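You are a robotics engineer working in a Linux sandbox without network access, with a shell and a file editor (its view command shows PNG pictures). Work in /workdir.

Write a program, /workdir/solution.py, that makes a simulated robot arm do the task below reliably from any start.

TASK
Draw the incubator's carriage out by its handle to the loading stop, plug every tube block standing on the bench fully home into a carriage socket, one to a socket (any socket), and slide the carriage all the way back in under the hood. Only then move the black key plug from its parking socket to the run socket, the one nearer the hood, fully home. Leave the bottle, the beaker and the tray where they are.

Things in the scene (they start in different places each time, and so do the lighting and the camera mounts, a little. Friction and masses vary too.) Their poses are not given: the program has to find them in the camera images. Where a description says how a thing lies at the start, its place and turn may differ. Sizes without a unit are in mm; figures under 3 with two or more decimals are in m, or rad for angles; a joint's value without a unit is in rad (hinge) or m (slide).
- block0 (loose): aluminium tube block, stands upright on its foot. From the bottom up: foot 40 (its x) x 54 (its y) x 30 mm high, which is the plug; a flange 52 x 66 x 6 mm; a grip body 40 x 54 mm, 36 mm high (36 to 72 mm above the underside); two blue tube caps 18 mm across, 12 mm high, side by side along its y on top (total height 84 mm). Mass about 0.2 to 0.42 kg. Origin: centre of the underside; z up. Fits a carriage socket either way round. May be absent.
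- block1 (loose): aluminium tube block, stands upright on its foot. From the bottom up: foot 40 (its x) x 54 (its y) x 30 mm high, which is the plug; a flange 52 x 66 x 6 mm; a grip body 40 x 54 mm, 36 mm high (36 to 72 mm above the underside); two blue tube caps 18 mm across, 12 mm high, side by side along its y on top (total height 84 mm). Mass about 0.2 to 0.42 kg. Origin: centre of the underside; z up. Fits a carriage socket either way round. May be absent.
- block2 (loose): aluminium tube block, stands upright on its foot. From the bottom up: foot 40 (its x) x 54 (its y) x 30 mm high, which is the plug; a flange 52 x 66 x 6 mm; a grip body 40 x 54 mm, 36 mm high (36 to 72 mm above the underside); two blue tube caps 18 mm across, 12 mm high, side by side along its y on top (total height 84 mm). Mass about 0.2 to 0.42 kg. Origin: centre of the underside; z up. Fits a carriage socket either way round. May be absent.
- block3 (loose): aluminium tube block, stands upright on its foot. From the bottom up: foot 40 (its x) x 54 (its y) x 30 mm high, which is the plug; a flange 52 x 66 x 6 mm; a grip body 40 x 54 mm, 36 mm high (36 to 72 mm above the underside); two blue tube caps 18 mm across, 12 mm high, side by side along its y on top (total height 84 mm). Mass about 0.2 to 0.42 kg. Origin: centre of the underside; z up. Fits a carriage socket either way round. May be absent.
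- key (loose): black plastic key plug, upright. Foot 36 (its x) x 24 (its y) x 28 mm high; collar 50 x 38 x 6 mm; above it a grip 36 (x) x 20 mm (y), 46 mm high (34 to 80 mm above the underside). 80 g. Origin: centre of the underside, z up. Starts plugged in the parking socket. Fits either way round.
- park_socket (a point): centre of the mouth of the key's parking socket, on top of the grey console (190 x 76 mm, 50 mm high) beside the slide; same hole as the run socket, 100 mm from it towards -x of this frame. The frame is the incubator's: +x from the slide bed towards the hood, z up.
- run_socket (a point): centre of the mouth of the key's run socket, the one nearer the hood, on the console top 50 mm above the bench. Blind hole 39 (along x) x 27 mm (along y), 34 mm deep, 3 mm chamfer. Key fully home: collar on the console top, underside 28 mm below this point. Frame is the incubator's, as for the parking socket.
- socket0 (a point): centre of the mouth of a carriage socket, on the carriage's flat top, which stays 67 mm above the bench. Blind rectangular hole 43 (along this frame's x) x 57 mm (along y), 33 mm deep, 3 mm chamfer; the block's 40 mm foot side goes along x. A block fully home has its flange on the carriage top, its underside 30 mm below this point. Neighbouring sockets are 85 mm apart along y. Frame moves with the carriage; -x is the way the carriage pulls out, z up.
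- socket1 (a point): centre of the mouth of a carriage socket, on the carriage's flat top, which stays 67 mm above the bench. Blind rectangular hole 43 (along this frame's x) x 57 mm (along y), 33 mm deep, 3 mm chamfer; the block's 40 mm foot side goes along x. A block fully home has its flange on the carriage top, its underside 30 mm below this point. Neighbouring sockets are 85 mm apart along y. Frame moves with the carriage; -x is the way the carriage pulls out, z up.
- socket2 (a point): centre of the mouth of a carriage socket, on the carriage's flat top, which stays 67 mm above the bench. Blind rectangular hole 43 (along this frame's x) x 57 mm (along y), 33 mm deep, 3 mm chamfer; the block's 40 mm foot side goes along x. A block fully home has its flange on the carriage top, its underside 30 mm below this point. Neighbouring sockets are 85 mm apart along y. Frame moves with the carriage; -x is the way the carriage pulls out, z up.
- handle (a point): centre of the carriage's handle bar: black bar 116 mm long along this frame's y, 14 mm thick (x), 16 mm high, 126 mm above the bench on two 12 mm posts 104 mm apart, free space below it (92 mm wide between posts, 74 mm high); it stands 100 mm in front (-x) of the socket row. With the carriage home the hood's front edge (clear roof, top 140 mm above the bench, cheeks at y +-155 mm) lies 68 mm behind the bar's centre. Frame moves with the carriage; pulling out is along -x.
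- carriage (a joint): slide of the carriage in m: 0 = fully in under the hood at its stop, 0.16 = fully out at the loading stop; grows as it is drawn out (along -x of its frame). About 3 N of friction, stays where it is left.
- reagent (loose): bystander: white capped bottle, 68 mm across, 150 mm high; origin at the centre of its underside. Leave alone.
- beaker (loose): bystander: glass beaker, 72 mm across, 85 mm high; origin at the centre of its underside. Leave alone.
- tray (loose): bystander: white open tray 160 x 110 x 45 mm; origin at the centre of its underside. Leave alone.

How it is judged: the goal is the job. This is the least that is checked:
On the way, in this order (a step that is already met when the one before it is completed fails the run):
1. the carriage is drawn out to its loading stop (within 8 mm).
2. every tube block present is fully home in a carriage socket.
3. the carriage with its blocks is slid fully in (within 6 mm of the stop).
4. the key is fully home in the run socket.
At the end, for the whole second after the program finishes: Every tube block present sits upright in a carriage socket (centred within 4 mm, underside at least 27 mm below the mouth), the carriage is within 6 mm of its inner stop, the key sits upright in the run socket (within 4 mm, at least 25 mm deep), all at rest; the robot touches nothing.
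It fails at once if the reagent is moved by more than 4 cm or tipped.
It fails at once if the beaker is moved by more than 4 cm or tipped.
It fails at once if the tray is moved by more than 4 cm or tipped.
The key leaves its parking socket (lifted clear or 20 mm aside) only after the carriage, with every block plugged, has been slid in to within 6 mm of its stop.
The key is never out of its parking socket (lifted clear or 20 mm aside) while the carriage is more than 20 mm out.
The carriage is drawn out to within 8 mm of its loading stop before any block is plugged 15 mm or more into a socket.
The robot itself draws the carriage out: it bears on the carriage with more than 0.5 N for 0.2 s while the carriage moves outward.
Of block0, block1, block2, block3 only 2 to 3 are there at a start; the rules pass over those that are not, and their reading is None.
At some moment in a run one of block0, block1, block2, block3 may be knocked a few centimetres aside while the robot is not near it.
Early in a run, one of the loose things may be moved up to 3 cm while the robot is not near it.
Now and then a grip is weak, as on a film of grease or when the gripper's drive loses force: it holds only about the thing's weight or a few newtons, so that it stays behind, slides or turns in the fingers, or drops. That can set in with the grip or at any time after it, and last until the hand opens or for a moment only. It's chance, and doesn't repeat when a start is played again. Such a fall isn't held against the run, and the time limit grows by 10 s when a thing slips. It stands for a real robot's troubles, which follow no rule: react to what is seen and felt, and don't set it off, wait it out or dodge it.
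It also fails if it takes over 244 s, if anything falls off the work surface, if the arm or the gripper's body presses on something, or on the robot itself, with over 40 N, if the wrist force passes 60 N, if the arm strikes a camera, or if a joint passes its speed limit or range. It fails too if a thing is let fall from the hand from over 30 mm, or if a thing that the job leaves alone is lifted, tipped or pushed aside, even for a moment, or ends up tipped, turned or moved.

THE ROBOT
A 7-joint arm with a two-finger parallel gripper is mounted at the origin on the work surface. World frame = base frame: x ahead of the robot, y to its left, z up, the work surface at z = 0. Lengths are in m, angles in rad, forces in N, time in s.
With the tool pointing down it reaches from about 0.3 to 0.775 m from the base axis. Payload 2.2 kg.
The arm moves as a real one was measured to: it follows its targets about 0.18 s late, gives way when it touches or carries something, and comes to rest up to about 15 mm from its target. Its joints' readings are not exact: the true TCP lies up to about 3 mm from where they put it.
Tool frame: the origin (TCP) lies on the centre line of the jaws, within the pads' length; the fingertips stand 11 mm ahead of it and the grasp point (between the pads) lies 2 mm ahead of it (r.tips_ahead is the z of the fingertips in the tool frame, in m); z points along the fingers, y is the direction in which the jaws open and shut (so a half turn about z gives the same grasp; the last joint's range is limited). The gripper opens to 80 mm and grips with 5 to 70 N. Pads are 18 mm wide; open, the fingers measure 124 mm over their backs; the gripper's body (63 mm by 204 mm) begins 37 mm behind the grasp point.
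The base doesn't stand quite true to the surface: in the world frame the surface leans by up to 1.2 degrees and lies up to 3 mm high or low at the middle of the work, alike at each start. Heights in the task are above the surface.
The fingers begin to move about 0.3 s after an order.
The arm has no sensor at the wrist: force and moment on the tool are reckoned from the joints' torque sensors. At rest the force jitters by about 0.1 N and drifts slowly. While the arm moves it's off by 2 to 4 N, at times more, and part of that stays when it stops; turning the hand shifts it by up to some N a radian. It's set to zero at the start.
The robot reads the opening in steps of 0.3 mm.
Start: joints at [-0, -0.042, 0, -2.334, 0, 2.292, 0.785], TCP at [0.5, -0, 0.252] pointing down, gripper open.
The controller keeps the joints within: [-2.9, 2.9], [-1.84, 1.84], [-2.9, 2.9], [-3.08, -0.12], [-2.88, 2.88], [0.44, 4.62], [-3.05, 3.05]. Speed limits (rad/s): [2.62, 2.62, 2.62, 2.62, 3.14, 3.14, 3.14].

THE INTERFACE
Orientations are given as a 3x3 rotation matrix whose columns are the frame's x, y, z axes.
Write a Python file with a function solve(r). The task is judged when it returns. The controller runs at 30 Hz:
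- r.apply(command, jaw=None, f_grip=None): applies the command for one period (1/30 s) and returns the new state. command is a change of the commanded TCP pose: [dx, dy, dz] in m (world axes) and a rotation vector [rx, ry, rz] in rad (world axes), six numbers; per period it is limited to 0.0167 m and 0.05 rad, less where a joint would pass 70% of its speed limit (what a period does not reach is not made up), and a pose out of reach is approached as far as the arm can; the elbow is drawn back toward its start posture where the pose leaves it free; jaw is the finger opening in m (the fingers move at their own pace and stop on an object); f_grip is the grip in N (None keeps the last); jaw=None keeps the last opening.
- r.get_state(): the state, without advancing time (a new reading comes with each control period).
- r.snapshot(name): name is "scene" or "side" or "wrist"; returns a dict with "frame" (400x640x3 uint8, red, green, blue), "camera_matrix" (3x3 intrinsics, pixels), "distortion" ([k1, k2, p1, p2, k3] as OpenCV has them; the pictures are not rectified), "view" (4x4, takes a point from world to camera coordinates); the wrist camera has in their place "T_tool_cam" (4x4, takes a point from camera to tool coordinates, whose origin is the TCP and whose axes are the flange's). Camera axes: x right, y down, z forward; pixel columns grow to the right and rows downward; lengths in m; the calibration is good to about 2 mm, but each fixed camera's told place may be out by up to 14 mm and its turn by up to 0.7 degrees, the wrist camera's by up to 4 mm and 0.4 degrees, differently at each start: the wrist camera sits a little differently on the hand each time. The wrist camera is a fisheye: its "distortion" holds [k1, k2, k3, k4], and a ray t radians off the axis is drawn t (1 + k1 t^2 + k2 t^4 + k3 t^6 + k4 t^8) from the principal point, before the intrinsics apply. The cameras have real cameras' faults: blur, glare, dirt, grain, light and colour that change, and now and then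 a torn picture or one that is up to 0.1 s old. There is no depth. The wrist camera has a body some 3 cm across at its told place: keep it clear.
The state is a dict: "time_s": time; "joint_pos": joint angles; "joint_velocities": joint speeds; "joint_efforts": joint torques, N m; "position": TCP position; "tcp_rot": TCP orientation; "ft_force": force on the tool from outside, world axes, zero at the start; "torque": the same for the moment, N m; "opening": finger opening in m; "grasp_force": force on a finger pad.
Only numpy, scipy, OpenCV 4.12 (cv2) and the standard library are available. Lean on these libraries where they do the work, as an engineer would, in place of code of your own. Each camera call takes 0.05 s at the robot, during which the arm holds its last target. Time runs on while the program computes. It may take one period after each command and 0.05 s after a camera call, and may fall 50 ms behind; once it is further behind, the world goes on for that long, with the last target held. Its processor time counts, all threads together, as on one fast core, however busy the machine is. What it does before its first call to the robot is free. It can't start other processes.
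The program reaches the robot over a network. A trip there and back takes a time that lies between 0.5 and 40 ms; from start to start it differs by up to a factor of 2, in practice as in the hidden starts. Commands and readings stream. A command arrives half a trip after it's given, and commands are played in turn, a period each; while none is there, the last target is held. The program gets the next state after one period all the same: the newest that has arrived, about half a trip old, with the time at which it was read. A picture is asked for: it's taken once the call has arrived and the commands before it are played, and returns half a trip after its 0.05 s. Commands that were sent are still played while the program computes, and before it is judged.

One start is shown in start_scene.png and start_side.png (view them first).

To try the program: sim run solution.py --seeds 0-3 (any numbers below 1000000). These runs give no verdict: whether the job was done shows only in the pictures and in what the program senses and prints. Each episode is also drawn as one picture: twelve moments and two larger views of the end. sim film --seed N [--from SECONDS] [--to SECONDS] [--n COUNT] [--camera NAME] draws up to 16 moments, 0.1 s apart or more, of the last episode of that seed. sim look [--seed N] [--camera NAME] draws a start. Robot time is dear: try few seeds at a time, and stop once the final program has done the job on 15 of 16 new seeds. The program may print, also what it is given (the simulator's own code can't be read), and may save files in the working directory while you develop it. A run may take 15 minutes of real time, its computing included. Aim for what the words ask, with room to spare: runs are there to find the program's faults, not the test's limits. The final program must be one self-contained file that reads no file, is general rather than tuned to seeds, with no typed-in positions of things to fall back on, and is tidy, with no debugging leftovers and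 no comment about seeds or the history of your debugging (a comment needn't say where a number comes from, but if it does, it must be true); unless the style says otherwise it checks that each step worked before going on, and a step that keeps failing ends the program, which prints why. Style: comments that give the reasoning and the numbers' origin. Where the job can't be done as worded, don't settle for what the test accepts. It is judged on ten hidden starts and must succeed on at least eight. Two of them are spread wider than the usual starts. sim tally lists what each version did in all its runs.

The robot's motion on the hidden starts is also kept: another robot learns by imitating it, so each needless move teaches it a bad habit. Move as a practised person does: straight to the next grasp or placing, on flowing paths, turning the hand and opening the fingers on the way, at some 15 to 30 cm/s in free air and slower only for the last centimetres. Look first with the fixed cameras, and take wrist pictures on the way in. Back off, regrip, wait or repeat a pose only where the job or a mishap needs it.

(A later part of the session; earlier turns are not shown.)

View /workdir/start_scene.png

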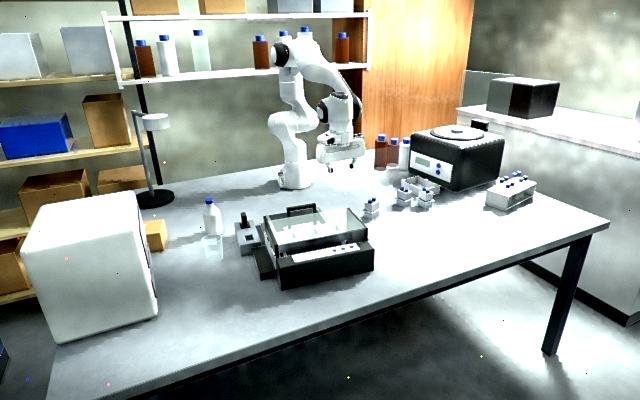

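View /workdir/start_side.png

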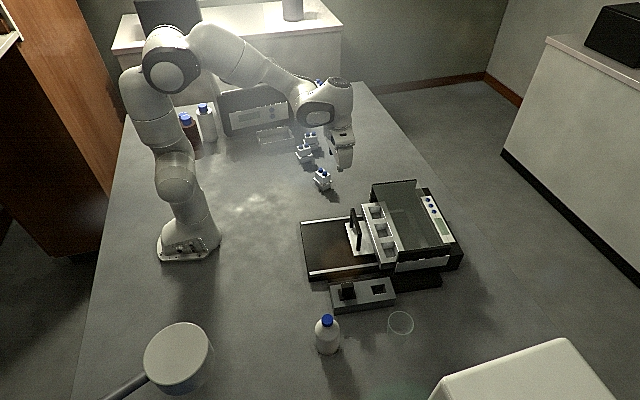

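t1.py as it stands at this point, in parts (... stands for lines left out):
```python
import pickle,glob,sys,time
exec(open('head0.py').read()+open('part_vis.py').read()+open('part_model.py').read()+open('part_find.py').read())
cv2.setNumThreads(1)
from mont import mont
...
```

```bash
cd /workdir; python3 - <<'E'
import cv2,numpy as np
a,b=cv2.imread('m1.png'),cv2.imread('m2.png')
c=lambda m,i:m[i//3*400:i//3*400+400,i%3*640:i%3*640+640]
cv2.imwrite('m3.png',cv2.resize(np.vstack([np.hstack([c(b,0),c(a,5)]),np.hstack([c(a,1),c(a,8)])]),None,fx=1.5,fy=1.5))
E
```

View /workdir/m3.png

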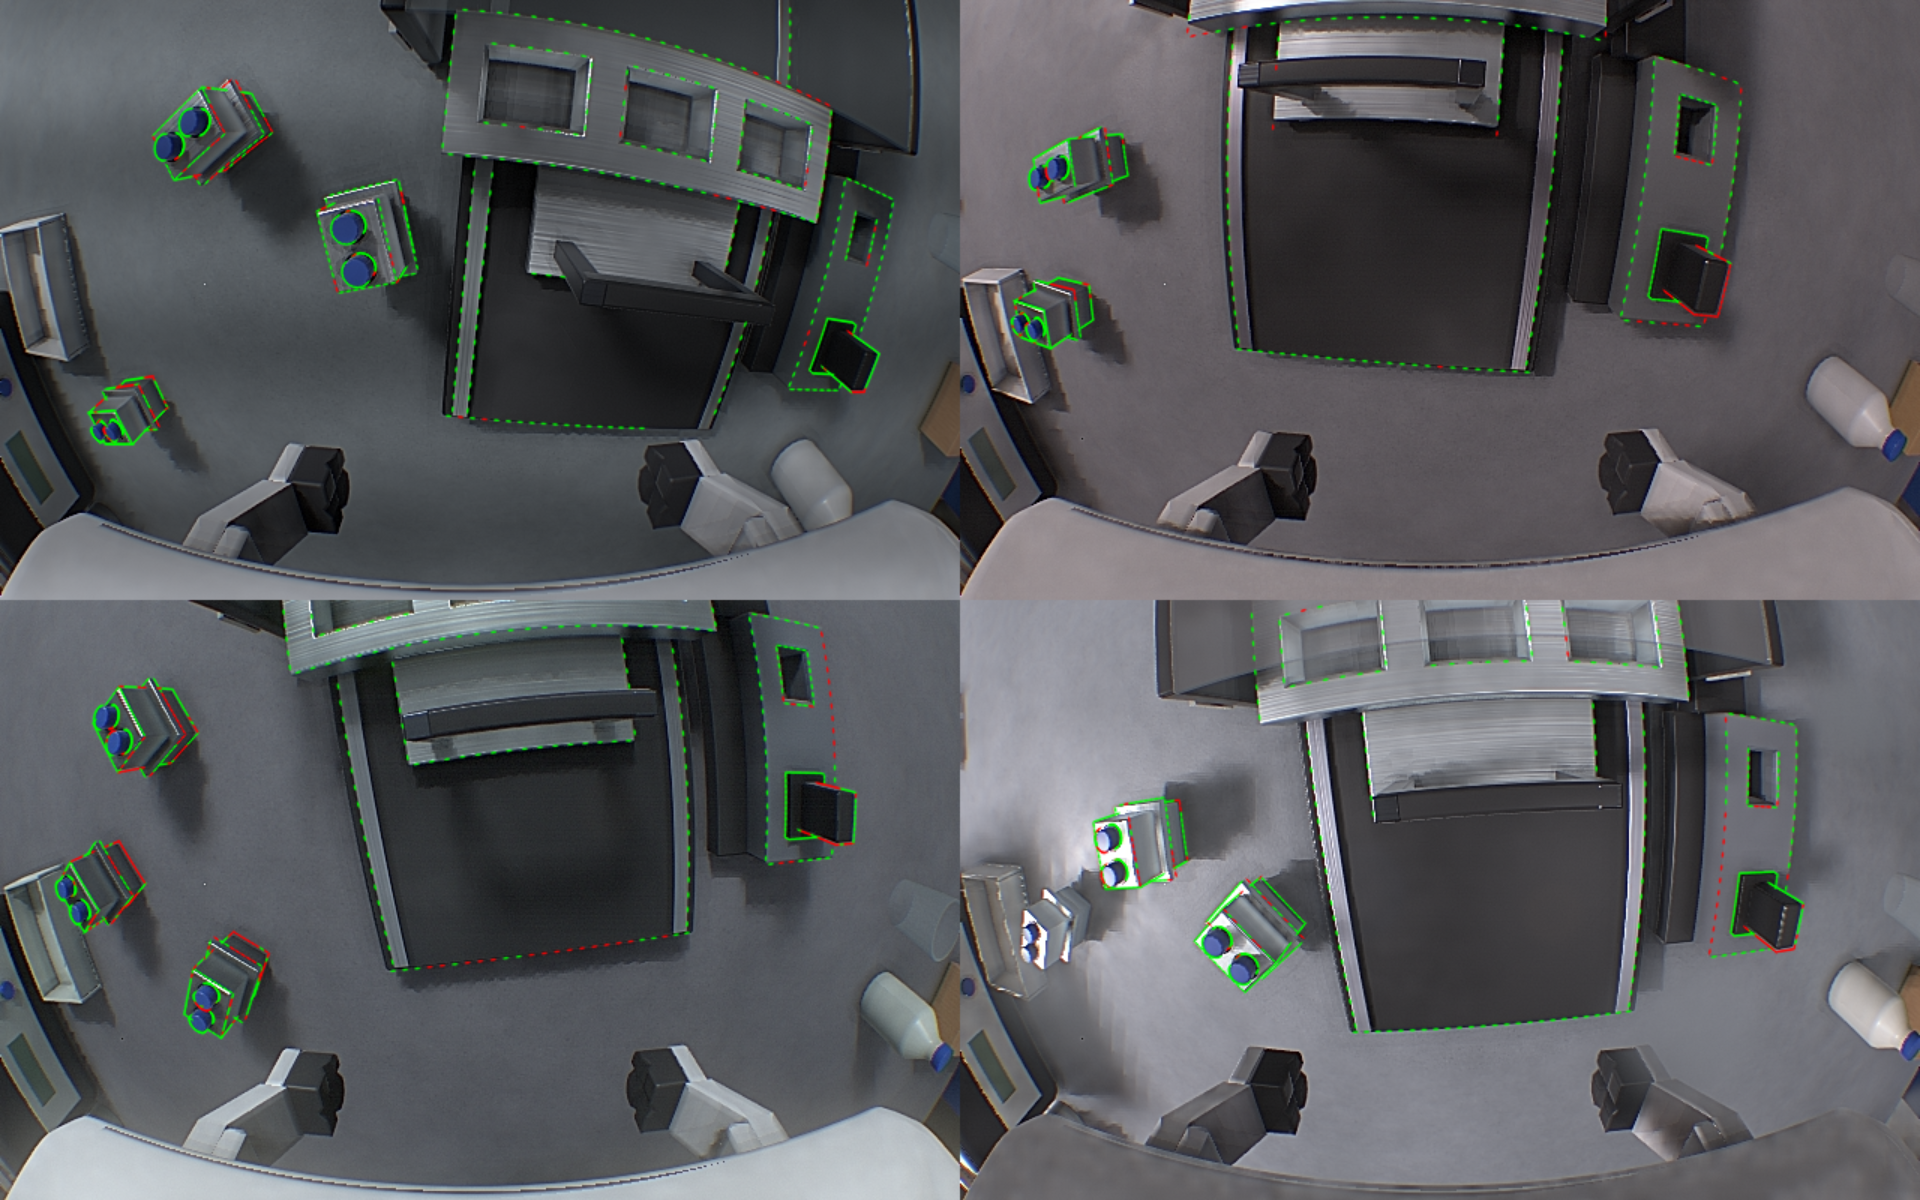

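```bash
cd /workdir; python3 - <<'E'
s=open('part_scene.py').read()
s=s.replace('''                self.mount, self.incubator, self.slide, self.cov = state
                return True
''','''                # The carriage may be nearly out of sight, so the next picture may overrule this.
                self.mount, self.incubator, self.slide, _ = state
                self.cov[6:, 6:] = np.diag(np.r_[[3 * MM] * 3, [0.007] * 3, 8 * MM] ** 2)
                return True
''')
a=s.index("        to_incubator, spots = ");b=s.index("        return spots")
s=s[:a]+'''        matches = []
        for (i, a), (j, b) in itertools.product(enumerate(rays_a), enumerate(rays_b)):
            s, t = np.linalg.lstsq(np.c_[a, -b], eye_b - eye_a, rcond=None)[0]
            p, q = eye_a + s * a, eye_b + t * b
            at = moved(np.linalg.inv(self.incubator), (p + q) / 2)
            # The told poses may be out by 14 mm and 0.7 degrees, which is 30 to 40 mm here.
            if np.linalg.norm(p - q) < 0.035 and -0.01 < at[2] < 0.2:
                explained = (not in_workspace((p + q) / 2) or at[2] > 0.11
                             or clearance(np.array([[at[0], at[1], 0.04]]), self.obstacles()) < 0.04)
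                matches.append((i, j, explained, at))
        # A ray that meets another at something known is no evidence of anything else.
        used_a, used_b = ({m[k] for m in matches if m[2]} for k in (0, 1))
        spots = []
        for i, j, _, at in matches:
            if i not in used_a and j not in used_b and all(np.linalg.norm(at - s) > 0.06 for s in spots):
                spots.append(at)
'''+s[b:]
open('part_scene.py','w').write(s)
s=open('part_model.py').read()
s=s.replace('"xyY", shade=1)','"xyY", shade=1, depth=8)')
open('part_model.py','w').write(s)
s=open('t4.py').read()
s=s.replace("moved(sc.incubator,T[:3,3]*1)*1e3 for T in sp","moved(sc.incubator,T)*1e3 for T in sp")
open('t4.py','w').write(s)
E
cat > part_job.py <<'E'


# ---------------------------------------------------------------- the job

class Grasp:
    """A way to hold a thing from above: the tool's pose in the thing's frame, and the width."""

    def __init__(self, quarter_turns, height, sizes):
        # The grasp point lies 2 mm ahead of the TCP.
        self.pose = frame((0, 0, height + 2 * MM), (0, 0, quarter_turns * np.pi / 2)) @ DOWN
        self.crosswise = quarter_turns % 2 == 1  # the jaws shut along the thing's x
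        self.width = sizes[0 if self.crosswise else 1]
        self.wide = min(self.width + 22 * MM, 80 * MM)  # opening on the way in
        self.loose = self.width + 10 * MM               # opening to let go among neighbours


# Along its length a block is held 14 mm below its top, which leaves 11 mm between the caps and
# the gripper's body.  Held crosswise, the body ends up over the handle and must be higher.
BLOCK_GRASPS = [Grasp(k, 0.065 if k % 2 else 0.058, (0.040, 0.054)) for k in range(4)]
KEY_GRASPS = [Grasp(k, 0.066, (0.036, 0.020)) for k in range(4)]
HANDLE_GRASPS = [Grasp(k, -2 * MM, (0.014, None)) for k in (1, 3)]
HALF_TURNS = [np.eye(4), frame(rotvec=(0, 0, np.pi))]
BENCH = Shape()
BENCH.box(span(4000), span(4000), (-50, 0))
CREEP = 0.014   # the slow stretch of an approach, on which its last picture is taken
TRIES = 4


class Job:
    def __init__(self, robot):
        self.arm = Arm(robot)
        self.scene = Scene(self.arm)

    def run(self):
        self.survey()
        self.slide_carriage(STROKE)
        self.load_blocks()
        self.slide_carriage(0.0)
        self.move_key()

    # ---- getting about; poses are the tool's, in the incubator's frame

    @property
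    def up(self):
        return self.scene.incubator[:3, 2]

    @property
    def here(self):
        return np.linalg.inv(self.scene.incubator) @ self.arm.pose

    def coordinates(self, T, above=0.0):
        return tool_coordinates(self.scene.incubator @ frame((0, 0, above)) @ T)

    def outline(self, opening):
        """Points under the hand, the wrist camera and whatever is held, in the tool frame."""
        hand = hand_shape(opening)
        hand.box(span(40, self.camera_at[0]), span(40, self.camera_at[1]), span(40, self.camera_at[2]))
        points = undersides(hand)
        if self.scene.held:
            thing = self.scene.held
            flipped = Shape()
            flipped.boxes = (thing.shape.boxes * (1, 1, -1))[:, ::-1] * (-1, -1, 1)
            points = np.vstack([points, moved(thing.pose, undersides(flipped) * (1, 1, -1))])
        return points

    def room(self, T, opening, without=None):
        """Clearance of the empty hand at a pose."""
        return clearance(moved(T, self.outline(opening)), self.scene.obstacles(without))

    def turn_cost(self, *poses):
        """The turning that a run of poses takes from here, or infinity past the last joint's range."""
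        world = [self.scene.incubator @ T for T in poses]
        if max(abs(last_joint(T)) for T in world) > 2.75:
            return np.inf
        return np.abs(np.diff([self.arm.goal[5]] + [tool_coordinates(T)[5] for T in world])).sum()

    def travel(self, T, above, least_lift=0.0):
        """Lay strokes up, across and down to `above` over a pose, overlapping as far as the
        things in the way allow.  Returns when the stroke across starts and how long it takes."""
        arm, scene = self.arm, self.scene
        start, change = arm.goal, self.coordinates(T, above) - arm.goal
        rise = change[:3] @ self.up
        across = change - np.r_[rise * self.up, 0, 0, 0]
        span_time = max(0.6, 1.5 * np.linalg.norm(across[:3]) / SPEED, 1.5 * np.abs(across[3:]).max() / TURN_SPEED)
        size = np.linalg.norm(across[:3]) + 0.1 * np.linalg.norm(across[3:])

        # The height needed at moments of the way across, but for its first and last 2 mm.
        times = np.linspace(0, span_time, 33)
        times = times[np.minimum(ease(times / span_time), 1 - ease(times / span_time)) * size > 2 * MM]
        need = np.zeros(0)
        if len(times):
            points = self.outline(max(arm.jaw or 0, arm.state["opening"]))
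            to_incubator = np.linalg.inv(scene.incubator)
            swept = np.array([moved(to_incubator @ tool_pose(start + across * s), points)
                              for s in ease(times / span_time)])
            need = lift_needed(swept, [*scene.obstacles(), (BENCH, np.eye(4))], 0.010, 0.012)
            if least_lift:
                need[0] = max(need[0], least_lift)
        top = max(need.max(initial=-1) + 4 * MM, rise, 0)
        up_time, down_time = (max(0.6, 1.5 * d / RISE_SPEED) for d in (top, top - rise))
        delays = np.arange(0, up_time + span_time + 0.1, 0.05)
        wait = next(d for d in delays if (top * ease((times + d) / up_time) >= need).all())
        down_time = max(down_time, 0.5 * span_time)
        sink = next(d for d in delays if d + down_time >= wait + span_time + 0.1
                    and (top * ease((times + wait) / up_time)
                         - (top - rise) * ease((times + wait - d) / down_time) >= need).all())
        arm.stroke(self.up * top, up_time)
        arm.stroke(across, span_time, wait)
        arm.stroke(self.up * (rise - top), down_time, sink)
        say(f'travel top {top*1e3:.0f} rise {rise*1e3:.0f} across {np.round(across*1e3)} up {up_time:.2f} wait {wait:.2f} span {span_time:.2f} sink {sink:.2f} down {down_time:.2f}')  #DEV
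        return wait, span_time

    def approach(self, goal, above, look, leaving=None, least_lift=0.0):
        """Come to `above` over goal(), which each look() on the way makes more exact.

        Tells whether the last picture confirmed the goal; if so the hand is still creeping
        down on return.  `leaving` is called as the hand sets off across.
        """
        arm = self.arm
        wait, span_time = self.travel(goal(), above + CREEP, least_lift)
        arm.stroke(-self.up * CREEP, 0.9, arm.time_left - 0.25)
        began = arm.clock
        if leaving:
            arm.run(wait)
            leaving()
        if span_time > 0.8:
            arm.run(began + wait + 0.6 * span_time - arm.clock)
            look()
            change = self.coordinates(goal(), above) - arm.goal
            if np.linalg.norm(change[:3]) > 0.02 or abs(change[5]) > 0.35:
                arm.halt()  # the thing has been moved: the path and the grasp need new thought
                return False
            arm.steer(change, least=arm.time_left - 0.7)
        arm.run(arm.time_left - 0.35)
        for _ in range(3):
            seen = look()
            change = self.coordinates(goal(), above) - arm.goal
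            say(f'hover seen {seen} change {np.round(change*1e3,1)}')  #DEV
            if np.linalg.norm(change[:3]) > 0.02 or abs(change[5]) > 0.35:
                return False
            if seen:
                duration = arm.steer(change)
                if np.linalg.norm(change[:3]) < 6 * MM:
                    return True
                arm.run(duration + 0.15)
        return False

    def lower(self, distance, speed, done=lambda: False):
        """Go down in the last stretch; stops early and tells False if something is in the way."""
        arm = self.arm
        arm.stroke(-self.up * distance, 1.5 * distance / speed)
        before = arm.force

        def blocked():
            behind = (arm.pose[:3, 3] - arm.expected[:3]) @ self.up
            return behind > 8 * MM or (arm.force - before) @ self.up > 14

        arm.run(arm.time_left + 0.35, until=lambda: blocked() or done())
        return not blocked()

    def close_on(self, grasp, above, force):
        """From the end of an approach: go down, grip, and tell whether the width is right."""
        arm = self.arm
        bottom = arm.goal[:3] - self.up * above
        # The fingers take 0.3 s to start, so they are ordered shut before the hand is down.
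        if not self.lower(above, 0.09, done=lambda: (arm.pose[:3, 3] - bottom) @ self.up < 0.008):
            arm.yield_to_contact()
            return False
        arm.jaw, arm.grip = 0.0, force
        arm.run(0.45)
        arm.touching = True
        arm.run(1.2, until=lambda: arm.state["opening"] < grasp.width + 1.5 * MM)
        arm.run(0.25, until=lambda: arm.state["grasp_force"] > 0.6 * force)
        say(f'closed {arm.state["opening"]*1e3:.1f} force {arm.state["grasp_force"]:.1f} err {np.round((tool_coordinates(arm.pose)-arm.goal)*1e3,1)}')  #DEV
        return abs(arm.state["opening"] - grasp.width) < 3 * MM

    def let_go(self, opening):
        arm = self.arm
        arm.least_opening, self.scene.held = None, None
        arm.jaw, held_at = opening, arm.state["opening"]
        arm.run(1.0, until=lambda: arm.state["opening"] > min(held_at + 4 * MM, opening - MM))
        arm.touching = False

    # ---- the steps

    def survey(self):
        for _ in range(TRIES):
            side = self.arm.snapshot("side")
            view = View(self.arm)
            self.camera_at = view.pic.told[:3, 3] / MM
            if self.scene.find_incubator(view, side):
                self.scene.update_blocks(view)
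                return
        raise Failure("the incubator is not to be seen")

    def look_around(self):
        view = View(self.arm)
        agrees = self.scene.update_incubator(view)
        self.scene.update_blocks(view)
        return agrees

    def slide_carriage(self, stop):
        """Take the handle and slide the carriage against one of its stops."""
        arm, scene = self.arm, self.scene
        sense = 1 if stop else -1

        def handle():
            return frame(HANDLE - (scene.slide, 0, 0))

        for _ in range(TRIES):
            grasp = min(HANDLE_GRASPS, key=lambda g: self.turn_cost(handle() @ g.pose))
            if not self.approach(lambda: handle() @ grasp.pose, 0.03, self.look_around,
                                 leaving=lambda: setattr(arm, "jaw", 0.044)):
                continue
            if not self.close_on(grasp, 0.03, 30):
                self.let_go(0.044)
                continue
            outward = -scene.incubator[:3, 0]
            for _ in range(TRIES):
                # Most of the way at speed, and gently into the stop: the arm gives way, so a
                # target some mm beyond it presses with only a few N.
                way, start, before = abs(stop - scene.slide), arm.pose[:3, 3], arm.force
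                quick = max(way - 0.012, 0)
                arm.touching = False
                arm.stroke(sense * outward * quick, max(0.3, 1.5 * quick / 0.18))
                arm.stroke(sense * outward * (way - quick + 0.009), 0.8, arm.time_left - 0.45)

                def pressing():
                    return (before - arm.force) @ outward * sense > 20

                arm.run(arm.time_left - 0.3, until=pressing)
                arm.touching = True
                arm.run(arm.time_left + 0.15, until=pressing)
                arm.run(0.5, until=lambda: pressing() or arm.speed < 0.004)
                say(f'slid {(arm.pose[:3, 3] - start) @ outward*1e3:.1f} of {way*1e3:.1f} force {np.round(arm.force-before,1)} open {arm.state["opening"]*1e3:.1f}')  #DEV
                scene.carriage_moved((arm.pose[:3, 3] - start) @ outward)
                arm.yield_to_contact()
                seen = scene.update_incubator(View(arm))
                if seen and abs(scene.slide - stop) < 2.5 * MM:
                    self.let_go(0.044)
                    return
            self.let_go(0.044)
        raise Failure(f"the carriage does not go to its stop: it is {scene.slide / MM:.0f} mm out")

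    def choose_block(self):
        """The block, grasp, socket and way round that take least turning and leave most room."""
        scene = self.scene
        free = [s for s in range(len(SOCKET_Y)) if s not in scene.plugged]
        if not free:
            raise Failure("a block is left over, and no socket is free")
        # The far socket comes first, so that no block is carried over another; the middle one
        # is left out if it can be, which gives the fingers room.
        side = np.sign(np.mean([b.pose[1, 3] for b in scene.loose]))
        free.sort(key=lambda s: (s == 1 and len(scene.loose) < len(free), side * SOCKET_Y[s]))
        options = []
        for grasp in BLOCK_GRASPS:
            placings = []
            for (rank, socket), turn in itertools.product(enumerate(free[:2]), HALF_TURNS):
                T = scene.block_home(socket) @ turn @ grasp.pose
                tight = max(0, 1 - self.room(T, grasp.loose) / (4 * MM))
                placings.append((2.0 * rank + 6 * tight, T, socket, turn))
            self.arm.breathe()
            for block in scene.loose:
                P = block.pose @ grasp.pose
                tight = max(0, 1 - self.room(P, grasp.wide, block) / (10 * MM))
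                # Near blocks first: they would stand in the way of the far ones.
                cost = 6 * tight + 2.0 * grasp.crosswise + 5 * np.linalg.norm(block.pose[:2, 3] - (-STROKE, 0))
                options += [(cost + more + self.turn_cost(P, T), block, grasp, socket, turn)
                            for more, T, socket, turn in placings]
        best = min(options, key=lambda o: o[0])
        say(f'choose cost {best[0]:.2f} blk {np.round(best[1].pose[:3,3]*1e3)} of {len(scene.loose)} grasp {BLOCK_GRASPS.index(best[2])} socket {best[3]} room {self.room(best[1].pose @ best[2].pose, best[2].wide, best[1])*1e3:.0f}')  #DEV
        return best[1:]

    def take(self, thing, grasp, above, look, force):
        """Approach a thing and grip it; tells whether it is now held."""
        arm, scene = self.arm, self.scene
        if not self.approach(lambda: thing.pose @ grasp.pose, above, look,
                             leaving=lambda: setattr(arm, "jaw", grasp.wide)):
            return False
        if not self.close_on(grasp, above, force):
            self.let_go(grasp.wide)
            return False
        # The jaws centre it and square it up; along the pads it stays where it stood.
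        stood = np.linalg.inv(self.here) @ thing.pose
        thing.pose = np.linalg.inv(grasp.pose)
        thing.pose[[0, 2], 3] = stood[[0, 2], 3]
        scene.held = thing
        arm.least_opening, arm.touching = grasp.width - 5 * MM, False
        return True

    def plug(self, home, depth, least_lift):
        """Carry the held thing to home() and put it in; tells whether it went fully home."""
        arm, scene = self.arm, self.scene
        thing = scene.held

        def look():
            view = View(arm)
            held = scene.update_held(view)
            return scene.update_incubator(view) and held

        def goal():
            return home() @ np.linalg.inv(thing.pose)

        def short():
            return (self.here @ thing.pose)[2, 3] - home()[2, 3]

        above = depth + 0.010
        for _ in range(TRIES):
            if not self.approach(goal, above, look, least_lift=least_lift):
                least_lift = 0.0
                continue
            least_lift = 0.0
            way = above
            for _ in range(3):
                # Aim 4 mm past home, so that it bears down lightly.
                self.lower(way + 4 * MM, 0.06, done=self.note_contact(short, depth))
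                arm.run(0.3, until=lambda: arm.speed < 0.004)
                say(f'lowered short {short()*1e3:.1f} off {np.round(between(home(), self.here @ thing.pose)*1e3,1)} force {np.round(arm.force,1)} err {np.round((tool_coordinates(arm.pose)-arm.goal)*1e3,1)}')  #DEV
                arm.yield_to_contact()
                look()
                way = short()
                say(f'seen short {way*1e3:.1f} off {np.round(between(home(), self.here @ thing.pose)*1e3,1)}')  #DEV
                if way < 2.0 * MM:
                    return True
                if way > depth - 0.006:
                    break  # caught on the rim: lift and line up again
            arm.touching = False
        return False

    def note_contact(self, short, depth):
        def check():
            self.arm.touching = short() < depth
            return False
        return check

    def load_block(self):
        arm, scene = self.arm, self.scene
        block, grasp, socket, turn = self.choose_block()

        def look():
            view = View(arm)
            scene.update_incubator(view)
            return block in scene.update_blocks(view, wanted=block)

        if not self.take(block, grasp, 0.040, look, 50):
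            return False
        scene.loose.remove(block)
        try:
            if not self.plug(lambda: scene.block_home(socket) @ turn, 0.030, 0.036):
                raise Failure("a block does not go into its socket")
        except Dropped:
            arm.halt()
            self.let_go(grasp.wide)
            print("dropped")
            arm.run(0.5)
            self.look_around()
            return False
        self.let_go(grasp.loose)
        scene.plugged[socket] = block
        return True

    def load_blocks(self):
        misses = 0
        while self.scene.loose:
            misses = 0 if self.load_block() else misses + 1
            if misses > TRIES:
                raise Failure("a block cannot be picked up")

    def move_key(self):
        arm, scene = self.arm, self.scene
        key = scene.key
        scene.find_bottles(arm.snapshot("side"))

        def cost(grasp):
            poses = [scene.key_home(x) @ grasp.pose for x in (PARK_X, RUN_X)]
            room = min(self.room(T, grasp.wide, key) for T in poses)
            return self.turn_cost(*poses) + 6 * max(0, 1 - room / 0.012)

        for _ in range(TRIES):
            grasp = min(KEY_GRASPS, key=cost)
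            say(f'key grasp {KEY_GRASPS.index(grasp)} {[round(cost(g),1) for g in KEY_GRASPS]}')  #DEV
            if not self.take(key, grasp, 0.035, lambda: scene.update_incubator(View(arm)), 30):
                continue
            if not self.plug(lambda: scene.key_home(RUN_X), 0.028, 0.0):
                raise Failure("the key does not go into the run socket")
            self.let_go(grasp.wide)
            key.pose = scene.key_home(RUN_X)
            arm.stroke(self.up * 0.06, 0.7)
            arm.run(0.9)
            scene.update_incubator(View(arm))
            return
        raise Failure("the key cannot be picked up")


def solve(r):
    try:
        Job(r).run()
        print("done: blocks plugged, carriage in, key in the run socket")
    except Failure as failure:
        print("stopped:", failure)
E
cat > go.sh <<'E'
#!/bin/bash
cd /workdir; python3 build.py && sim run dev.py --seeds $1 > o.txt; python3 - <<'P'
import re,os
t=open('o.txt').read()
for b in re.split(r'(?=^seed \d+: )',t,flags=re.M):
    m=re.match(r'seed (\d+): ',b);k=re.search(r'KEY (\d+)',b)
    if m and k and os.path.exists(f'data/r_{k[1]}.pkl'): os.rename(f'data/r_{k[1]}.pkl',f'data/run_{m[1]}.pkl')
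print('\n'.join(l for l in t.splitlines() if 'KEY ' not in l and 'printed:' not in l).replace(' (forces smoothed over 0.04 s; joint_speed as a share of its limit)',''))
P
E
chmod +x go.sh
cat > txt.py <<'E'
import pickle,sys
L,S,F,T=pickle.load(open(f'data/run_{sys.argv[1]}.pkl','rb'))
a,b=(float(sys.argv[2]),float(sys.argv[3])) if len(sys.argv)>3 else (0,999)
print('\n'.join(t for t in T if a<=float(t.split()[0])<=b))
E
export OPENBLAS_NUM_THREADS=1; python3 build.py; python3 t4.py | cut -c1-110; ./go.sh 2; python3 txt.py 2
```

```text
0 True q 33 n 3 0.93 blk 3 [0.72, 0.68, 0.76] spots 2 [] bot [array([-355.95, -319.23])] t 0.06 1.20 0.12
1 True q 32 n 6 0.81 blk 3 [0.73, 0.7, 0.71] spots 2 [] bot [] t 0.04 0.95 0.13
2 True q 16 n 5 0.89 blk 2 [0.83, 0.85] spots 2 [] bot [array([-283.73, -462.76])] t 0.04 1.16 0.09
3 True q 44 n 5 0.87 blk 2 [0.73, 0.81] spots 0 [] bot [array([-347.96, -472.39])] t 0.04 1.00 0.08
4 True q 52 n 6 0.90 blk 1 [0.77] spots 1 [] bot [array([-265.14, -193.72]), array([-338.59, -403.48])] t 0.04
5 True q 13 n 10 0.79 blk 2 [0.87, 0.86] spots 1 [] bot [] t 0.04 1.32 0.09
6 True q 41 n 5 0.84 blk 2 [0.77, 0.85] spots 0 [] bot [array([-278.57, -395.91])] t 0.04 1.04 0.10
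7 True q 48 n 6 0.88 blk 2 [0.76, 0.83] spots 0 [] bot [array([-271.65, -443.71])] t 0.04 1.36 0.08
8 True q 7 n 5 0.86 blk 2 [0.76, 0.9] spots 2 [] bot [array([-347.72, -471.2 ])] t 0.04 0.99 0.08
9 True q 1 n 10 0.87 blk 3 [0.77, 0.8, 0.78] spots 1 [] bot [array([-415.28, -346.72])] t 0.05 1.21 0.13
10 True q 26 n 3 0.90 blk 3 [0.83, 0.78, 0.86] spots 3 [] bot [array([-342.89, -347.65])] t 0.04 0.95 0.11
11 True q 57 n 6 0.90 blk 2 [0.78, 0.86] spots 2 [] bot [array([-297.1 , -304.36])] t 0.04 1.12 0.09
12 True q 53 n 6 0.91 blk 3 [0.76, 0.89, 0.79] spots 2 [] bot [array([-385.09, -280.08])] t 0.04 1.12 0.13
13 True q 55 n 4 0.93 blk 3 [0.89, 0.83, 0.88] spots 2 [] bot [array([-362.9 , -361.52])] t 0.04 1.00 0.13
14 True q 27 n 3 0.90 blk 2 [0.86, 0.87] spots 1 [] bot [array([-376.77, -346.62])] t 0.04 0.90 0.08
15 True q 28 n 3 0.94 blk 2 [0.72, 0.82] spots 0 [] bot [array([-304.55, -374.15])] t 0.04 0.92 0.08
16 True q 3 n 3 0.91 blk 3 [0.82, 0.85, 0.81] spots 1 [] bot [array([-377.6 , -365.34])] t 0.04 0.92 0.10
17 True q 44 n 3 0.92 blk 2 [0.79, 0.81] spots 0 [] bot [array([-352.91, -392.88])] t 0.04 1.18 0.10
18 True q 28 n 5 0.85 blk 2 [0.85, 0.89] spots 3 [] bot [array([-337.13, -383.67])] t 0.05 1.08 0.07
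19 True q 19 n 3 0.89 blk 2 [0.78, 0.83] spots 2 [] bot [array([-274.22, -336.75])] t 0.07 2.85 0.05
20 True q 42 n 5 0.88 blk 2 [0.84, 0.83] spots 1 [] bot [array([-372.68, -384.97])] t 0.03 1.12 0.06
21 True q 58 n 4 0.94 blk 3 [0.81, 0.76, 0.85] spots 2 [] bot [array([-432.27, -291.53])] t 0.03 0.83 0.08
22 True q 3 n 3 0.93 blk 2 [0.85, 0.77] spots 1 [] bot [array([-381.05, -360.44])] t 0.03 1.55 0.08
23 True q 43 n 5 0.92 blk 3 [0.74, 0.82, 0.82] spots 1 [] bot [array([-330.63, -336.85])] t 0.04 1.26 0.13
seed 2: ran (54.61 s, 0.47 s of it while the program computed)
  peaks: {'wrist_N': 21.55, 'joint_speed': 0.39}
    53.2 stopped: the key does not go into the run socket
seed 2 drawn, picture: /workdir/pics/film_26_2.png
1 run
  0.00   inc[1] [ 90  90 111  97  69  52  24  22] dx [-0.4  0.6  0.4 -4.9 -4.5  2.8 -0.6] mount [ 0.1 -0.1  0.1 -0.4 -0.5  0.2] age -0 v 1 q 16.3
  0.00   stand[1] at [-115.  220.    0.] [153 124] 0.81 dx [  0.2  -0.6  -0.8  -0.4  -0.  -11.9   0.1] v 1
  0.00   stand[1] at [-326.  441.    0.] [140 119] 0.85 dx [   0.8   -0.3   -0.1   -0.     0.  -111.9    0. ] v 1
  0.00 travel top 0 rise -85 across [  86.  -67.    3.  -29.   -8. 1450.] up 0.60 wait 0.00 span 1.81 sink 1.05 down 0.91
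  1.76   inc[2] [139 110  92  75   0   0  14  13] dx [ 0.2 -0.5 -0.3 -3.5 -2.  -0.2 -0.6] mount [-0.1 -0.2 -0.1 -0.  -1.7 -0.4] age 12 v 87 q 15.7
  2.99   inc[3] [115  90  53  52   0   0   0   0] dx [-0.3  1.9 -0.8  3.8  0.6  2.3 -0.3] mount [-0.8 -0.4 -0.2 -0.7 -3.9 -0.3] age 16 v 54 q 15.4
  2.99 hover seen True change [ 0.   1.  -0.6  3.8  0.6  2.3]
  4.09 closed 14.0 force 30.1 err [ 1.6 -0.1  1.8 -0.5 -6.   0.8]
  5.69 slid 144.9 of 144.6 force [ 10.6   1.4 -10.8] open 14.0
  5.83   inc[4] [110  94  39  39   0   0   0   0] dx [-0.9  1.5 -0.3  0.7 -0.3 -3.3 -1.5] mount [-0.7 -0.3 -0.2 -0.7 -5.8  2.9] age 0 v 0 q 158.5
  6.22 choose cost 2.69 blk [-115.  221.   -1.] of 2 grasp 0 socket 0 room 27
  6.22 travel top 33 rise -16 across [ 168.  203.   -4.    2.   16. 1536.] up 0.60 wait 0.30 span 1.92 sink 1.40 down 0.96
  7.83   inc[5] [82 48 35  8  0  0  0  0] dx [ 1.8 -1.5  0.9  1.8  0.7  1.3 -0. ] mount [ 0.3 -0.3 -0.2  0.2 -5.9  3.5] age -89 v 195 q 158.5
  7.89   stand[5] at [-115.  239.    0.] [146  95] 0.65 dx [-1.8 -0.1 -0.5  0.   0.2  1.   0.7] v 195
  9.06   inc[6] [78 64 16 16  0  0  0  0] dx [ 3.6  0.2  0.8 -0.7  1.  -2.  -0.1] mount [ 0.4 -1.3 -0.6 -1.  -6.1  4.1] age -7 v 25 q 158.4
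  9.12   stand[6] at [-116.  224.    0.] [141 100] 0.71 dx [-2.2 -0.4 -0.9  0.3  1.1 30.7 -9.5] v 25
  9.12 hover seen True change [  2.  -13.6   0.6  -1.2   0.2 -81.2]
  9.66   inc[7] [82 71 17 17  0  0  0  0] dx [-0.2 -0.1 -0.1 -0.7  1.3 -0.3  0. ] mount [ 0.4 -1.4 -0.6 -1.6 -6.2  4. ] age 6 v 9 q 158.4
  9.66   stand[7] at [-116.  224.    0.] [141  98] 0.70 dx [-2.6 -0.1 -1.4  0.4  0.9 -0.1 -1.1] v 9
  9.66 hover seen True change [ 0.1 -0.4 -0.7 -0.8  1.4 -4. ]
 11.09 closed 53.8 force 49.9 err [-0.6 -0.2  0.9 -1.9  8.   1.8]
 11.09 travel top 93 rise 93 across [ -84. -301.    8.    1.    1.   19.] up 0.64 wait 0.20 span 1.56 sink 1.10 down 0.78
 12.32   held[8] [74 54] 0.73 dx [ 0.3  0.  -0.8 -1.8 -4.5  0.3] at [-1.   0.2 60.1] grip 49.9
 12.36   inc[8] [117  65  62  18  47  41  24  12] dx [ 0.3  0.3 -0.1  1.7  1.1  3.1  0.3] mount [ 0.4 -1.4 -0.6 -1.5 -6.4  4. ] age 4 v 305 q 158.7
 13.46   held[9] [74 66] 0.89 dx [ 0.3 -0.   0.2 -2.9 -6.3  4.6] at [-1.   0.3 60.3] grip 49.9
 13.49   inc[9] [116  97  85  69  67  38  24  10] dx [-0.2 -0.7 -0.9  1.  -0.6  1.4  0.9] mount [ 0.3 -1.4 -0.6 -1.8 -5.8  4.9] age -8 v 23 q 159.3
 13.49 hover seen True change [-0.8 -1.  -0.9 -1.1  5.9  5.9]
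 14.39 lowered short 10.9 off [ 0.1  0.3 10.9  0.3 -6.4 -1.8] force [-1.8  1.  -1.6] err [-0.3  0.7 14.9 -0.4 -6.4 -1.8]
 14.53   held[10] [59 56] 0.95 dx [-0.3 -0.1 -0.   0.2 36.5 -4.4] at [ 0.9  0.2 60.3] grip 49.9
 14.56   inc[10] [99 84 46 31 67 35 13 10] dx [ 0.1  1.  -0.7  1.5 -0.9  0.  -0. ] mount [ 0.2 -1.5 -0.5 -1.8 -5.5  5.4] age -58 v 74 q 159.3
 14.56 seen short 1.2 off [-1.8 -0.5  1.2 -2.6 32.5  3.4]
 14.96 choose cost 4.12 blk [-327.  442.   -0.] of 1 grasp 0 socket 1 room 252
 14.96 travel top 52 rise 5 across [-101.  544.  -15.    5.   -6. -882.] up 0.60 wait 0.20 span 2.77 sink 1.70 down 1.38
 16.96   inc[11] [4 1 6 5 0 0 0 0] dx [ 0.1 -0.4  0.4  0.4  0.3  0.1 -0. ] mount [ 0.2 -1.5 -0.5 -1.7 -5.4  5.5] age 32 v 285 q 159.3
 17.02   stand[11] at [-326.  452.    0.] [128  73] 0.57 dx [  -0.4   -0.2    0.1    0.     0.3 -103.    -8.3] v 285
 18.52   inc[12] [0 0 0 0 0 0 0 0] dx [0. 0. 0. 0. 0. 0. 0.] mount [ 0.2 -1.5 -0.5 -1.8 -5.5  5.4] age 0 v 60 q 159.3
 18.59   stand[12] at [-325.  445.    0.] [143 106] 0.74 dx [-2.4 -1.7  2.9  0.3 -0.2 -6.4 44.5] v 60
 18.59 hover seen True change [ -1.1   3.9   2.9  -0.   -0.3 -24.2]
 19.06 choose cost 3.30 blk [-328.  446.    3.] of 1 grasp 0 socket 1 room 259
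 19.06 travel top 19 rise 19 across [ -5.   2.  -0.  -2.  13. -17.] up 0.60 wait 0.00 span 0.60 sink 0.10 down 0.60
 20.16   inc[13] [0 0 0 0 0 0 0 0] dx [0. 0. 0. 0. 0. 0. 0.] mount [ 0.2 -1.5 -0.5 -1.8 -5.5  5.4] age 0 v 44 q 159.3
 20.23   stand[13] at [-328.  446.    0.] [143 102] 0.71 dx [ 0.7  0.3  1.  -0.1 -0.7  6.2 10.7] v 44
 20.23 hover seen True change [ 0.6  0.1 -1.9 -0.6  0.  -4.1]
 21.59 closed 53.8 force 49.8 err [-1.6 -1.4 -0.6 -8.9  7.9 -0.3]
 21.59 travel top 89 rise 89 across [ 113. -463.   13.    1.    0.  908.] up 0.61 wait 0.15 span 2.38 sink 1.45 down 1.19
 23.26   held[14] [73 52] 0.71 dx [ 0.1 -0.2 -2.6 -3.1  4.4  7.7] at [ 0.9 -0.  56.6] grip 49.8
 23.29   inc[14] [ 8  3 10  5  0  0  0  0] dx [ 0.   0.1 -0.6  0.1 -0.4  0.3 -0. ] mount [ 0.2 -1.5 -0.5 -1.9 -5.5  5.4] age -3 v 307 q 159.3
 24.73   held[15] [73 55] 0.75 dx [ 0.2  0.1 -1.8 -6.1  3.9  6.1] at [ 1.3  0.4 54.9] grip 49.8
 24.76   inc[15] [84 72 70 56 68 36 24 15] dx [-0.  -0.1  1.1 -0.7 -0.1  0.9  0.1] mount [ 0.2 -1.5 -0.5 -1.8 -5.5  5.4] age 6 v 41 q 159.4
 24.76 hover seen True change [ 0.1 -0.3 -0.7 -7.2 -3.4  6.9]
 25.56 lowered short 20.1 off [ 1.9  1.3 20.1  4.5 -9.3  0.4] force [-2.6  0.6 -2.1] err [ 1.3  1.6 24.1  3.4 -9.8  0.5]
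 25.69   held[16] [59 53] 0.90 dx [ 0.4 -0.1  0.5 -2.6 25.3  3.4] at [ 3.1  0.4 55.3] grip 49.8
 25.73   inc[16] [77 55 38 29 47 35 14 13] dx [ 0.3  0.5  0.7  1.2 -1.6 -0.4  0.2] mount [ 0.1 -1.5 -0.5 -1.7 -5.2  5.5] age 1 v 65 q 159.7
 25.73 seen short 9.5 off [ 1.6  1.3  9.5  5.8 13.  -1.9]
 26.73 lowered short 6.2 off [ 0.3  1.6  6.2  8.3 18.3 -2.3] force [-3.8 -2.2 -4.7] err [0.2 0.6 0.5 3.  0.5 0.4]
 26.82   held[17] [56 51] 0.91 dx [-0.  -0.1  0.1 -1.9  3.   2.1] at [ 3.2  0.5 55.4] grip 49.8
 26.86   inc[17] [77 69 31 24 38 31  7  7] dx [-0.1  0.3 -0.5  1.1 -1.1 -0.   0.1] mount [ 0.1 -1.5 -0.5 -1.8 -5.1  5.5] age -25 v 16 q 159.8
 26.86 seen short 5.4 off [-0.3  1.3  5.4  8.6 24.8 -3.4]
 27.52 lowered short -1.4 off [ 0.7  1.5 -1.4 12.  18.8 -3.5] force [-3.8 -1.3 -0.3] err [ 0.1  0.1  1.3  2.6 -3.8  0.9]
 27.62   held[18] [43 42] 0.98 dx [-0.1 -0.  -0.1 -0.3 -3.2 -0.8] at [ 3.   0.5 55.3] grip 49.8
 27.69   inc[18] [69 58 29 25 32 28  5  5] dx [ 0.2  0.2  0.3  0.5 -0.1 -0.2  0. ] mount [ 0.1 -1.5 -0.5 -1.8 -5.   5.5] age -0 v 0 q 159.8
 27.69 seen short -1.5 off [ 0.8  1.4 -1.5 11.7 15.8 -2.2]
 28.09 travel top 79 rise 79 across [ -102.    12.    -2.     4.    18. -1587.] up 0.60 wait 0.25 span 1.98 sink 1.35 down 0.99
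 29.66   inc[19] [84 57 56 35  0  0  0  0] dx [-1.1 -0.8  0.3  0.1  1.7  1.4 -0.1] mount [ 0.  -1.9 -0.6 -1.3 -4.7  5.4] age 7 v 78 q 159.7
 30.93   inc[20] [84 60 65 65  0  0  0  0] dx [-0.8 -0.3 -0.6  0.6  1.5 -1.2 -0.2] mount [-0.1 -2.1 -0.7 -0.8 -4.4  5.5] age -8 v 23 q 159.5
 30.93 hover seen True change [-0.4 -0.1 -0.2  0.6  1.5 -1.1]
 32.09 closed 14.0 force 30.4 err [ 0.2  0.7 -0.9 -2.2  2.2 -0.3]
 33.83 slid -160.5 of 159.5 force [-8.4  1.   4. ] open 14.0
 33.96   inc[21] [72 57 45 44  0  0  0  0] dx [ 0.  -0.3 -1.  -0.7  1.7 -0.9 -1. ] mount [-0.  -2.  -0.7 -0.3 -4.6  5.7] age -0 v 1 q -1.0
 34.36 key grasp 1 [np.float64(1.6), np.float64(0.0), np.float64(1.6), np.float64(3.1)]
 34.36 travel top 36 rise 14 across [-126. -201.    4.   -2.  -12.   -0.] up 0.60 wait 0.30 span 1.19 sink 1.00 down 0.60
 35.56   inc[23] [43 20 55 41  7  1 11  2] dx [ 0.3 -0.1 -0.6  1.8 -0.   0.7  0.3] mount [-0.1 -2.  -0.6 -0.2 -4.3  5.7] age 2 v 309 q -0.7
 36.52   inc[24] [34 26 75 60 72 34 24 16] dx [-0.1  0.  -0.7  1.6  0.2 -1.7 -0. ] mount [-0.  -2.  -0.7 -0.1 -4.5  5.9] age 12 v 34 q -1.0
 36.52 hover seen True change [-0.4  0.2 -1.   1.6  0.3 -1.7]
 36.76 key grasp 1 [np.float64(1.6), np.float64(0.0), np.float64(1.6), np.float64(3.1)]
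 36.76 travel top 6 rise 6 across [-3. -1.  0.  6. 15. -8.] up 0.60 wait 0.00 span 0.60 sink 0.10 down 0.60
 37.89   inc[25] [33 25 71 46 72 31 24 14] dx [-0.2 -0.5 -0.3  0.4 -0.5  0.4 -0. ] mount [-0.1 -2.  -0.6 -0.1 -4.4  5.9] age 8 v 96 q -1.0
 37.89 hover seen False change [ 0.  0.  0.  0. -0.  0.]
 38.02   inc[26] [30 20 75 52 73 33 24 14] dx [-0.2 -0.3 -0.2  0.5 -1.2  0.2 -0.1] mount [-0.  -2.  -0.7 -0.1 -4.5  5.9] age 29 v 47 q -1.0
 38.02 hover seen False change [ 0.  0.  0.  0. -0.  0.]
 38.16   inc[27] [31 20 75 51 73 38 24 10] dx [-0.2 -0.7 -0.5  0.5 -2.7 -0.7 -0.2] mount [-0.  -2.  -0.7 -0.1 -4.5  5.7] age -21 v 112 q -1.2
 38.16 hover seen False change [ 0.  0.  0.  0. -0.  0.]
 38.16 key grasp 1 [np.float64(1.6), np.float64(0.0), np.float64(1.6), np.float64(3.1)]
 38.16 travel top 14 rise 14 across [ 0.  0. -0.  0. -0.  0.] up 0.60 wait 0.00 span 0.60 sink 0.10 down 0.60
 39.26   inc[28] [24 19 70 53 72 33 24 17] dx [ 0.1 -0.4 -0.1 -0.2  1.5  0.9  0.4] mount [-0.1 -2.  -0.6  0.  -4.4  6. ] age -1 v 33 q -0.6
 39.26 hover seen True change [ 0.5 -0.6  0.3 -0.2  1.5  0.9]
 39.56 key grasp 1 [np.float64(1.6), np.float64(0.0), np.float64(1.6), np.float64(3.1)]
 39.56 travel top 10 rise 10 across [-1.  0. -0.  6. 15. -0.] up 0.60 wait 0.00 span 0.60 sink 0.10 down 0.60
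 40.69   inc[29] [25 21 70 56 72 34 24 17] dx [ 0.  -0.1 -0.3 -0.3 -0.6 -0.1 -0.2] mount [-0.1 -2.  -0.6  0.1 -4.4  6. ] age 8 v 31 q -0.8
 40.69 hover seen True change [-0.1  0.  -0.4 -0.3 -0.6 -0.1]
 41.92 closed 35.8 force 29.8 err [ 0.9 -1.3  3.6 -1.3 -2.4 -1. ]
 41.92 travel top 56 rise 56 across [ 99. -14.   1.   0.   0.   0.] up 0.60 wait 0.40 span 0.60 sink 0.50 down 0.60
 43.46   held[30] [53 30] 0.57 dx [ -2.   -1.    0.3   0.7 -12.7   2.4] at [-1.6 -1.1 71.9] grip 29.9
 43.49   held[30] [54 29] 0.54 dx [ -2.9  -1.2  -6.2   1.5 -19.3   0.7] at [-3.1 -1.3 74.4] grip 29.9
 43.52   held[30] [58 23] 0.40 dx [ 1.5  0.6  0.8  1.5 20.6  1.8] at [ 4.1  0.5 63.4] grip 29.9
 43.56   held[30] [70 33] 0.47 dx [ 3.  -3.4  0.3  7.1 34.7 -0.6] at [ 7.4 -4.  89.7] grip 29.9
 43.59   held[30] [58 39] 0.67 dx [-4.4 -1.  -2.   0.1 -4.4  0.6] at [ 7.3 -1.  72.6] grip 29.9
 43.62   inc[30] [23 20 78 65 24 21  9  8] dx [-0.3 -0.3 -0.8  0.3 -0.2 -1.3  0.2] mount [ 0.  -1.9 -0.6  0.2 -4.8  6. ] age -8 v 39 q -0.6
 43.62 hover seen True change [   1.     4.4    0.4 -144.1   18.    -1.4]
 44.33 lowered short 24.9 off [-0.2  2.2 24.9 -1.4 10.7 13.8] force [-3.8  3.9 18.2] err [ 0.7  2.9 28.9 -0.4  8.8 14.5]
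 44.42   held[31] [43 29] 0.67 dx [ -2.5   0.1  -0.6  -0.8 -29.8   0.7] at [ 2.6 -0.8 72.2] grip 30.0
 44.49   inc[31] [16 15 75 64 24 13 13 11] dx [ 0.2  0.1 -0.2  0.2  0.   0.5  0.2] mount [-0.  -2.  -0.4  0.2 -4.8  6. ] age 7 v 4 q -0.4
 44.49 seen short 26.3 off [  0.1  -2.9  26.3 -33.3   7.1   5.8]
 44.49 travel top 26 rise 26 across [ -0.   0.  -0.  30. -12. -13.] up 0.60 wait 0.00 span 0.60 sink 0.10 down 0.60
 45.62   held[32] [52 31] 0.60 dx [  0.7   0.    0.6  -0.1 -24.9   0.7] at [ 1.5 -0.8 72.9] grip 30.0
 45.66   held[32] [53 30] 0.57 dx [ -0.8   0.5  -4.6   0.8 -32.   -0.7] at [-0.8 -0.4 76.7] grip 30.0
 45.69   held[32] [56 28] 0.50 dx [ 2.6 -0.9  4.3  4.5  3.9  0.6] at [ 5.5 -2.  67.5] grip 30.0
 45.73   held[32] [73 17] 0.23 dx [ 2.4 -1.3 -1.2  4.6 44.9  1.1] at [ 9.1 -2.5 88.8] grip 30.0
 45.76   held[32] [55 28] 0.51 dx [ -3.7   0.1  -2.4  -0.1 -40.9  -0.1] at [ 6.6 -0.7 73.1] grip 30.0
 45.79   held[32] [53 35] 0.66 dx [ 2.7 -0.1 -2.4 -1.4 47.8  1. ] at [-1.9 -0.8 73.8] grip 30.0
 45.83   inc[32] [20 18 74 63 24 19 15 13] dx [-0.1  0.4  0.1  0.3  0.3  0.   0.1] mount [-0.  -2.  -0.5  0.  -4.7  5.9] age -36 v 92 q -0.3
 45.83 hover seen True change [ -0.3  -2.4   1.9 101.8 -11.    1.5]
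 46.23 lowered short 28.9 off [ -5.2   0.5  28.9 -45.3   9.9  -3.2] force [-0.3  1.8 -0.9] err [ -4.1   5.   32.5 -43.6  15.6  -3.5]
 46.36   held[33] [53 40] 0.75 dx [ 3.5  0.1 -1.1 -1.3  5.4 -0.5] at [ 2.1 -0.6 72.6] grip 30.0
 46.39   inc[33] [18 16 71 52 24 16  8  8] dx [ 0.2 -0.5 -0.1 -0.   0.   0.1  0.2] mount [-0.  -2.2 -0.2 -0.1 -4.7  6. ] age -1 v 21 q -0.1
 46.39 seen short 28.3 off [-3.4  3.6 28.3 -4.5 -1.5 -3.1]
 46.39 travel top 22 rise 22 across [  4.  -8.   0.  38. -14.   3.] up 0.60 wait 0.15 span 0.60 sink 0.25 down 0.60
 47.62   held[34] [54 34] 0.63 dx [ -2.3  -0.3  -0.5   0.  -10.3  -0.5] at [-1.  -0.9 72.2] grip 30.0
 47.66   held[34] [54 29] 0.54 dx [ -2.9  -0.2  -7.2   1.5 -22.1  -0.7] at [-2.7 -0.9 74.5] grip 30.0
 47.69   held[34] [51 26] 0.51 dx [ -0.5  -1.    5.   -0.5 -14.1  -0.8] at [ 0.6 -1.6 68.7] grip 30.0
 47.73   held[34] [68 32] 0.47 dx [ 3.5 -2.4 -0.2  6.1 27.   2.4] at [ 8.  -3.6 90.4] grip 30.0
 47.76   held[34] [56 26] 0.46 dx [ -3.8  -0.3  -2.4  -2.3 -44.9   1.8] at [ 5.7 -0.7 73.6] grip 30.0
 47.79   held[34] [60 33] 0.55 dx [ 0.6 -0.7 -1.2 -1.7 10.6 -2.7] at [-7.4 -1.2 75. ] grip 30.0
 47.83   inc[34] [19 18 77 47 24 13 12  5] dx [ 0.2  0.6  0.2  0.4 -0.4  0.3 -0.1] mount [-0.  -2.1 -0.5 -0.2 -4.7  6. ] age -14 v 53 q -0.2
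 47.83 hover seen True change [ 0.8  2.8 -0.5 10.6 -1.7 -0.1]
 48.66 lowered short 27.6 off [ 1.6 -0.7 27.6 -2.6 -6.3 -1.3] force [-4.2  2.2 14.3] err [ 0.9  0.  31.6 -3.4 -5.9 -1.3]
 48.79   held[35] [48 30] 0.62 dx [-0.2  0.3 -0.1 -2.2  0.5  0.5] at [-1.2 -0.5 72.1] grip 30.0
 48.83   held[35] [44 26] 0.59 dx [-1.3  0.2 -6.4 -1.  -6.4 -0.4] at [-2.8 -0.6 74.8] grip 30.0
 48.86   held[35] [53 34] 0.64 dx [ 3.   0.   6.5  0.1 52.4 -1.4] at [ 5.3 -0.9 69.6] grip 30.0
 48.89   held[35] [50 23] 0.46 dx [ -2.5  -1.6  -3.6   5.1 -32.2  -0.1] at [-6.4 -2.9 86.5] grip 30.0
 48.92   held[35] [54 37] 0.69 dx [ -3.5   0.4  -3.4   0.2 -52.2  -0.7] at [ 2.3 -0.5 72.5] grip 30.0
 48.96   inc[35] [17 17 73 65 24 20 11  9] dx [-0.3 -0.4 -0.4  0.3  0.4 -0.2  0.1] mount [-0.  -2.1 -0.4 -0.2 -4.7  6. ] age 2 v 9 q -0.1
 48.96 seen short 27.6 off [  4.2   2.4  27.6  92.8 -13.3  -0.2]
 48.96 travel top 24 rise 24 across [ -1.   4.  -0. -93.  18.   0.] up 0.60 wait 0.20 span 0.60 sink 0.30 down 0.60
 50.29   held[36] [54 39] 0.72 dx [-0.9  0.1 -0.  -0.8 25.2  2. ] at [ 3.3 -0.3 72.4] grip 30.0
 50.33   inc[36] [18 17 75 63 24 19 14 12] dx [ 0.4 -0.2  0.4  0.4  0.5  0.3  0.1] mount [-0.  -2.1 -0.6 -0.2 -4.8  6. ] age -2 v 30 q 0.0
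 50.33 hover seen True change [  0.5   0.5   0.2 -24.5   4.4   2.2]
 51.73 lowered short 2.3 off [-0.3 -0.3  2.3  0.  -6.9  0.3] force [-1.3  2.4  4.4] err [-0.9 -0.1  6.3 -0.8 -6.8 -0.1]
 51.83   held[37] [35 29] 0.83 dx [ 0.1 -0.1 -0.1 -0.2 -3.3  1. ] at [ 3.2 -0.4 72.3] grip 30.0
 51.89   inc[37] [16 14 70 57 24 17  7  7] dx [-0.   0.7 -0.1 -0.1  0.5  0.1  0. ] mount [ 0.  -2.2 -0.3 -0.  -4.9  6. ] age -1 v 1 q 0.1
 51.89 seen short 2.5 off [-0.2 -1.1  2.5 -3.1 -7.7 -0.9]
 52.39 lowered short 2.5 off [-0.2 -1.1  2.5 -3.1 -7.8 -0.9] force [-1.2  2.9  4.6] err [-0.   0.1  6.6 -0.1 -0.1 -0. ]
 52.49   held[38] [35 29] 0.83 dx [ 0.2 -0.   0.3 -0.2 -3.3  0.7] at [ 3.1 -0.4 72.5] grip 30.0
 52.56   inc[38] [16 14 70 56 24 15  7  7] dx [-0.1  0.   0.  -0.  -0.   0.2  0. ] mount [ 0.  -2.2 -0.3 -0.  -4.9  6. ] age 0 v 0 q 0.1
 52.56 seen short 2.2 off [-0.2 -1.3  2.2 -6.4 -8.  -1.7]
 53.06 lowered short 2.2 off [-0.2 -1.2  2.2 -6.4 -8.  -1.7] force [-1.3  2.9  4.5] err [-0.   0.2  6.2  0.   0.   0. ]
 53.19   held[39] [35 29] 0.83 dx [ 0.1 -0.   0.  -0.1 -3.4  0.3] at [ 2.9 -0.4 72.6] grip 30.0
 53.23   inc[39] [16 14 70 57 24 17  7  7] dx [-0.1  0.   0.  -0.1 -0.1  0.1  0. ] mount [ 0.  -2.2 -0.3 -0.  -4.9  5.9] age -0 v 0 q 0.1
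 53.23 seen short 2.2 off [-0.2 -1.4  2.2 -9.7 -8.1 -2.1]
 53.23 PRINT stopped: the key does not go into the run socket
```

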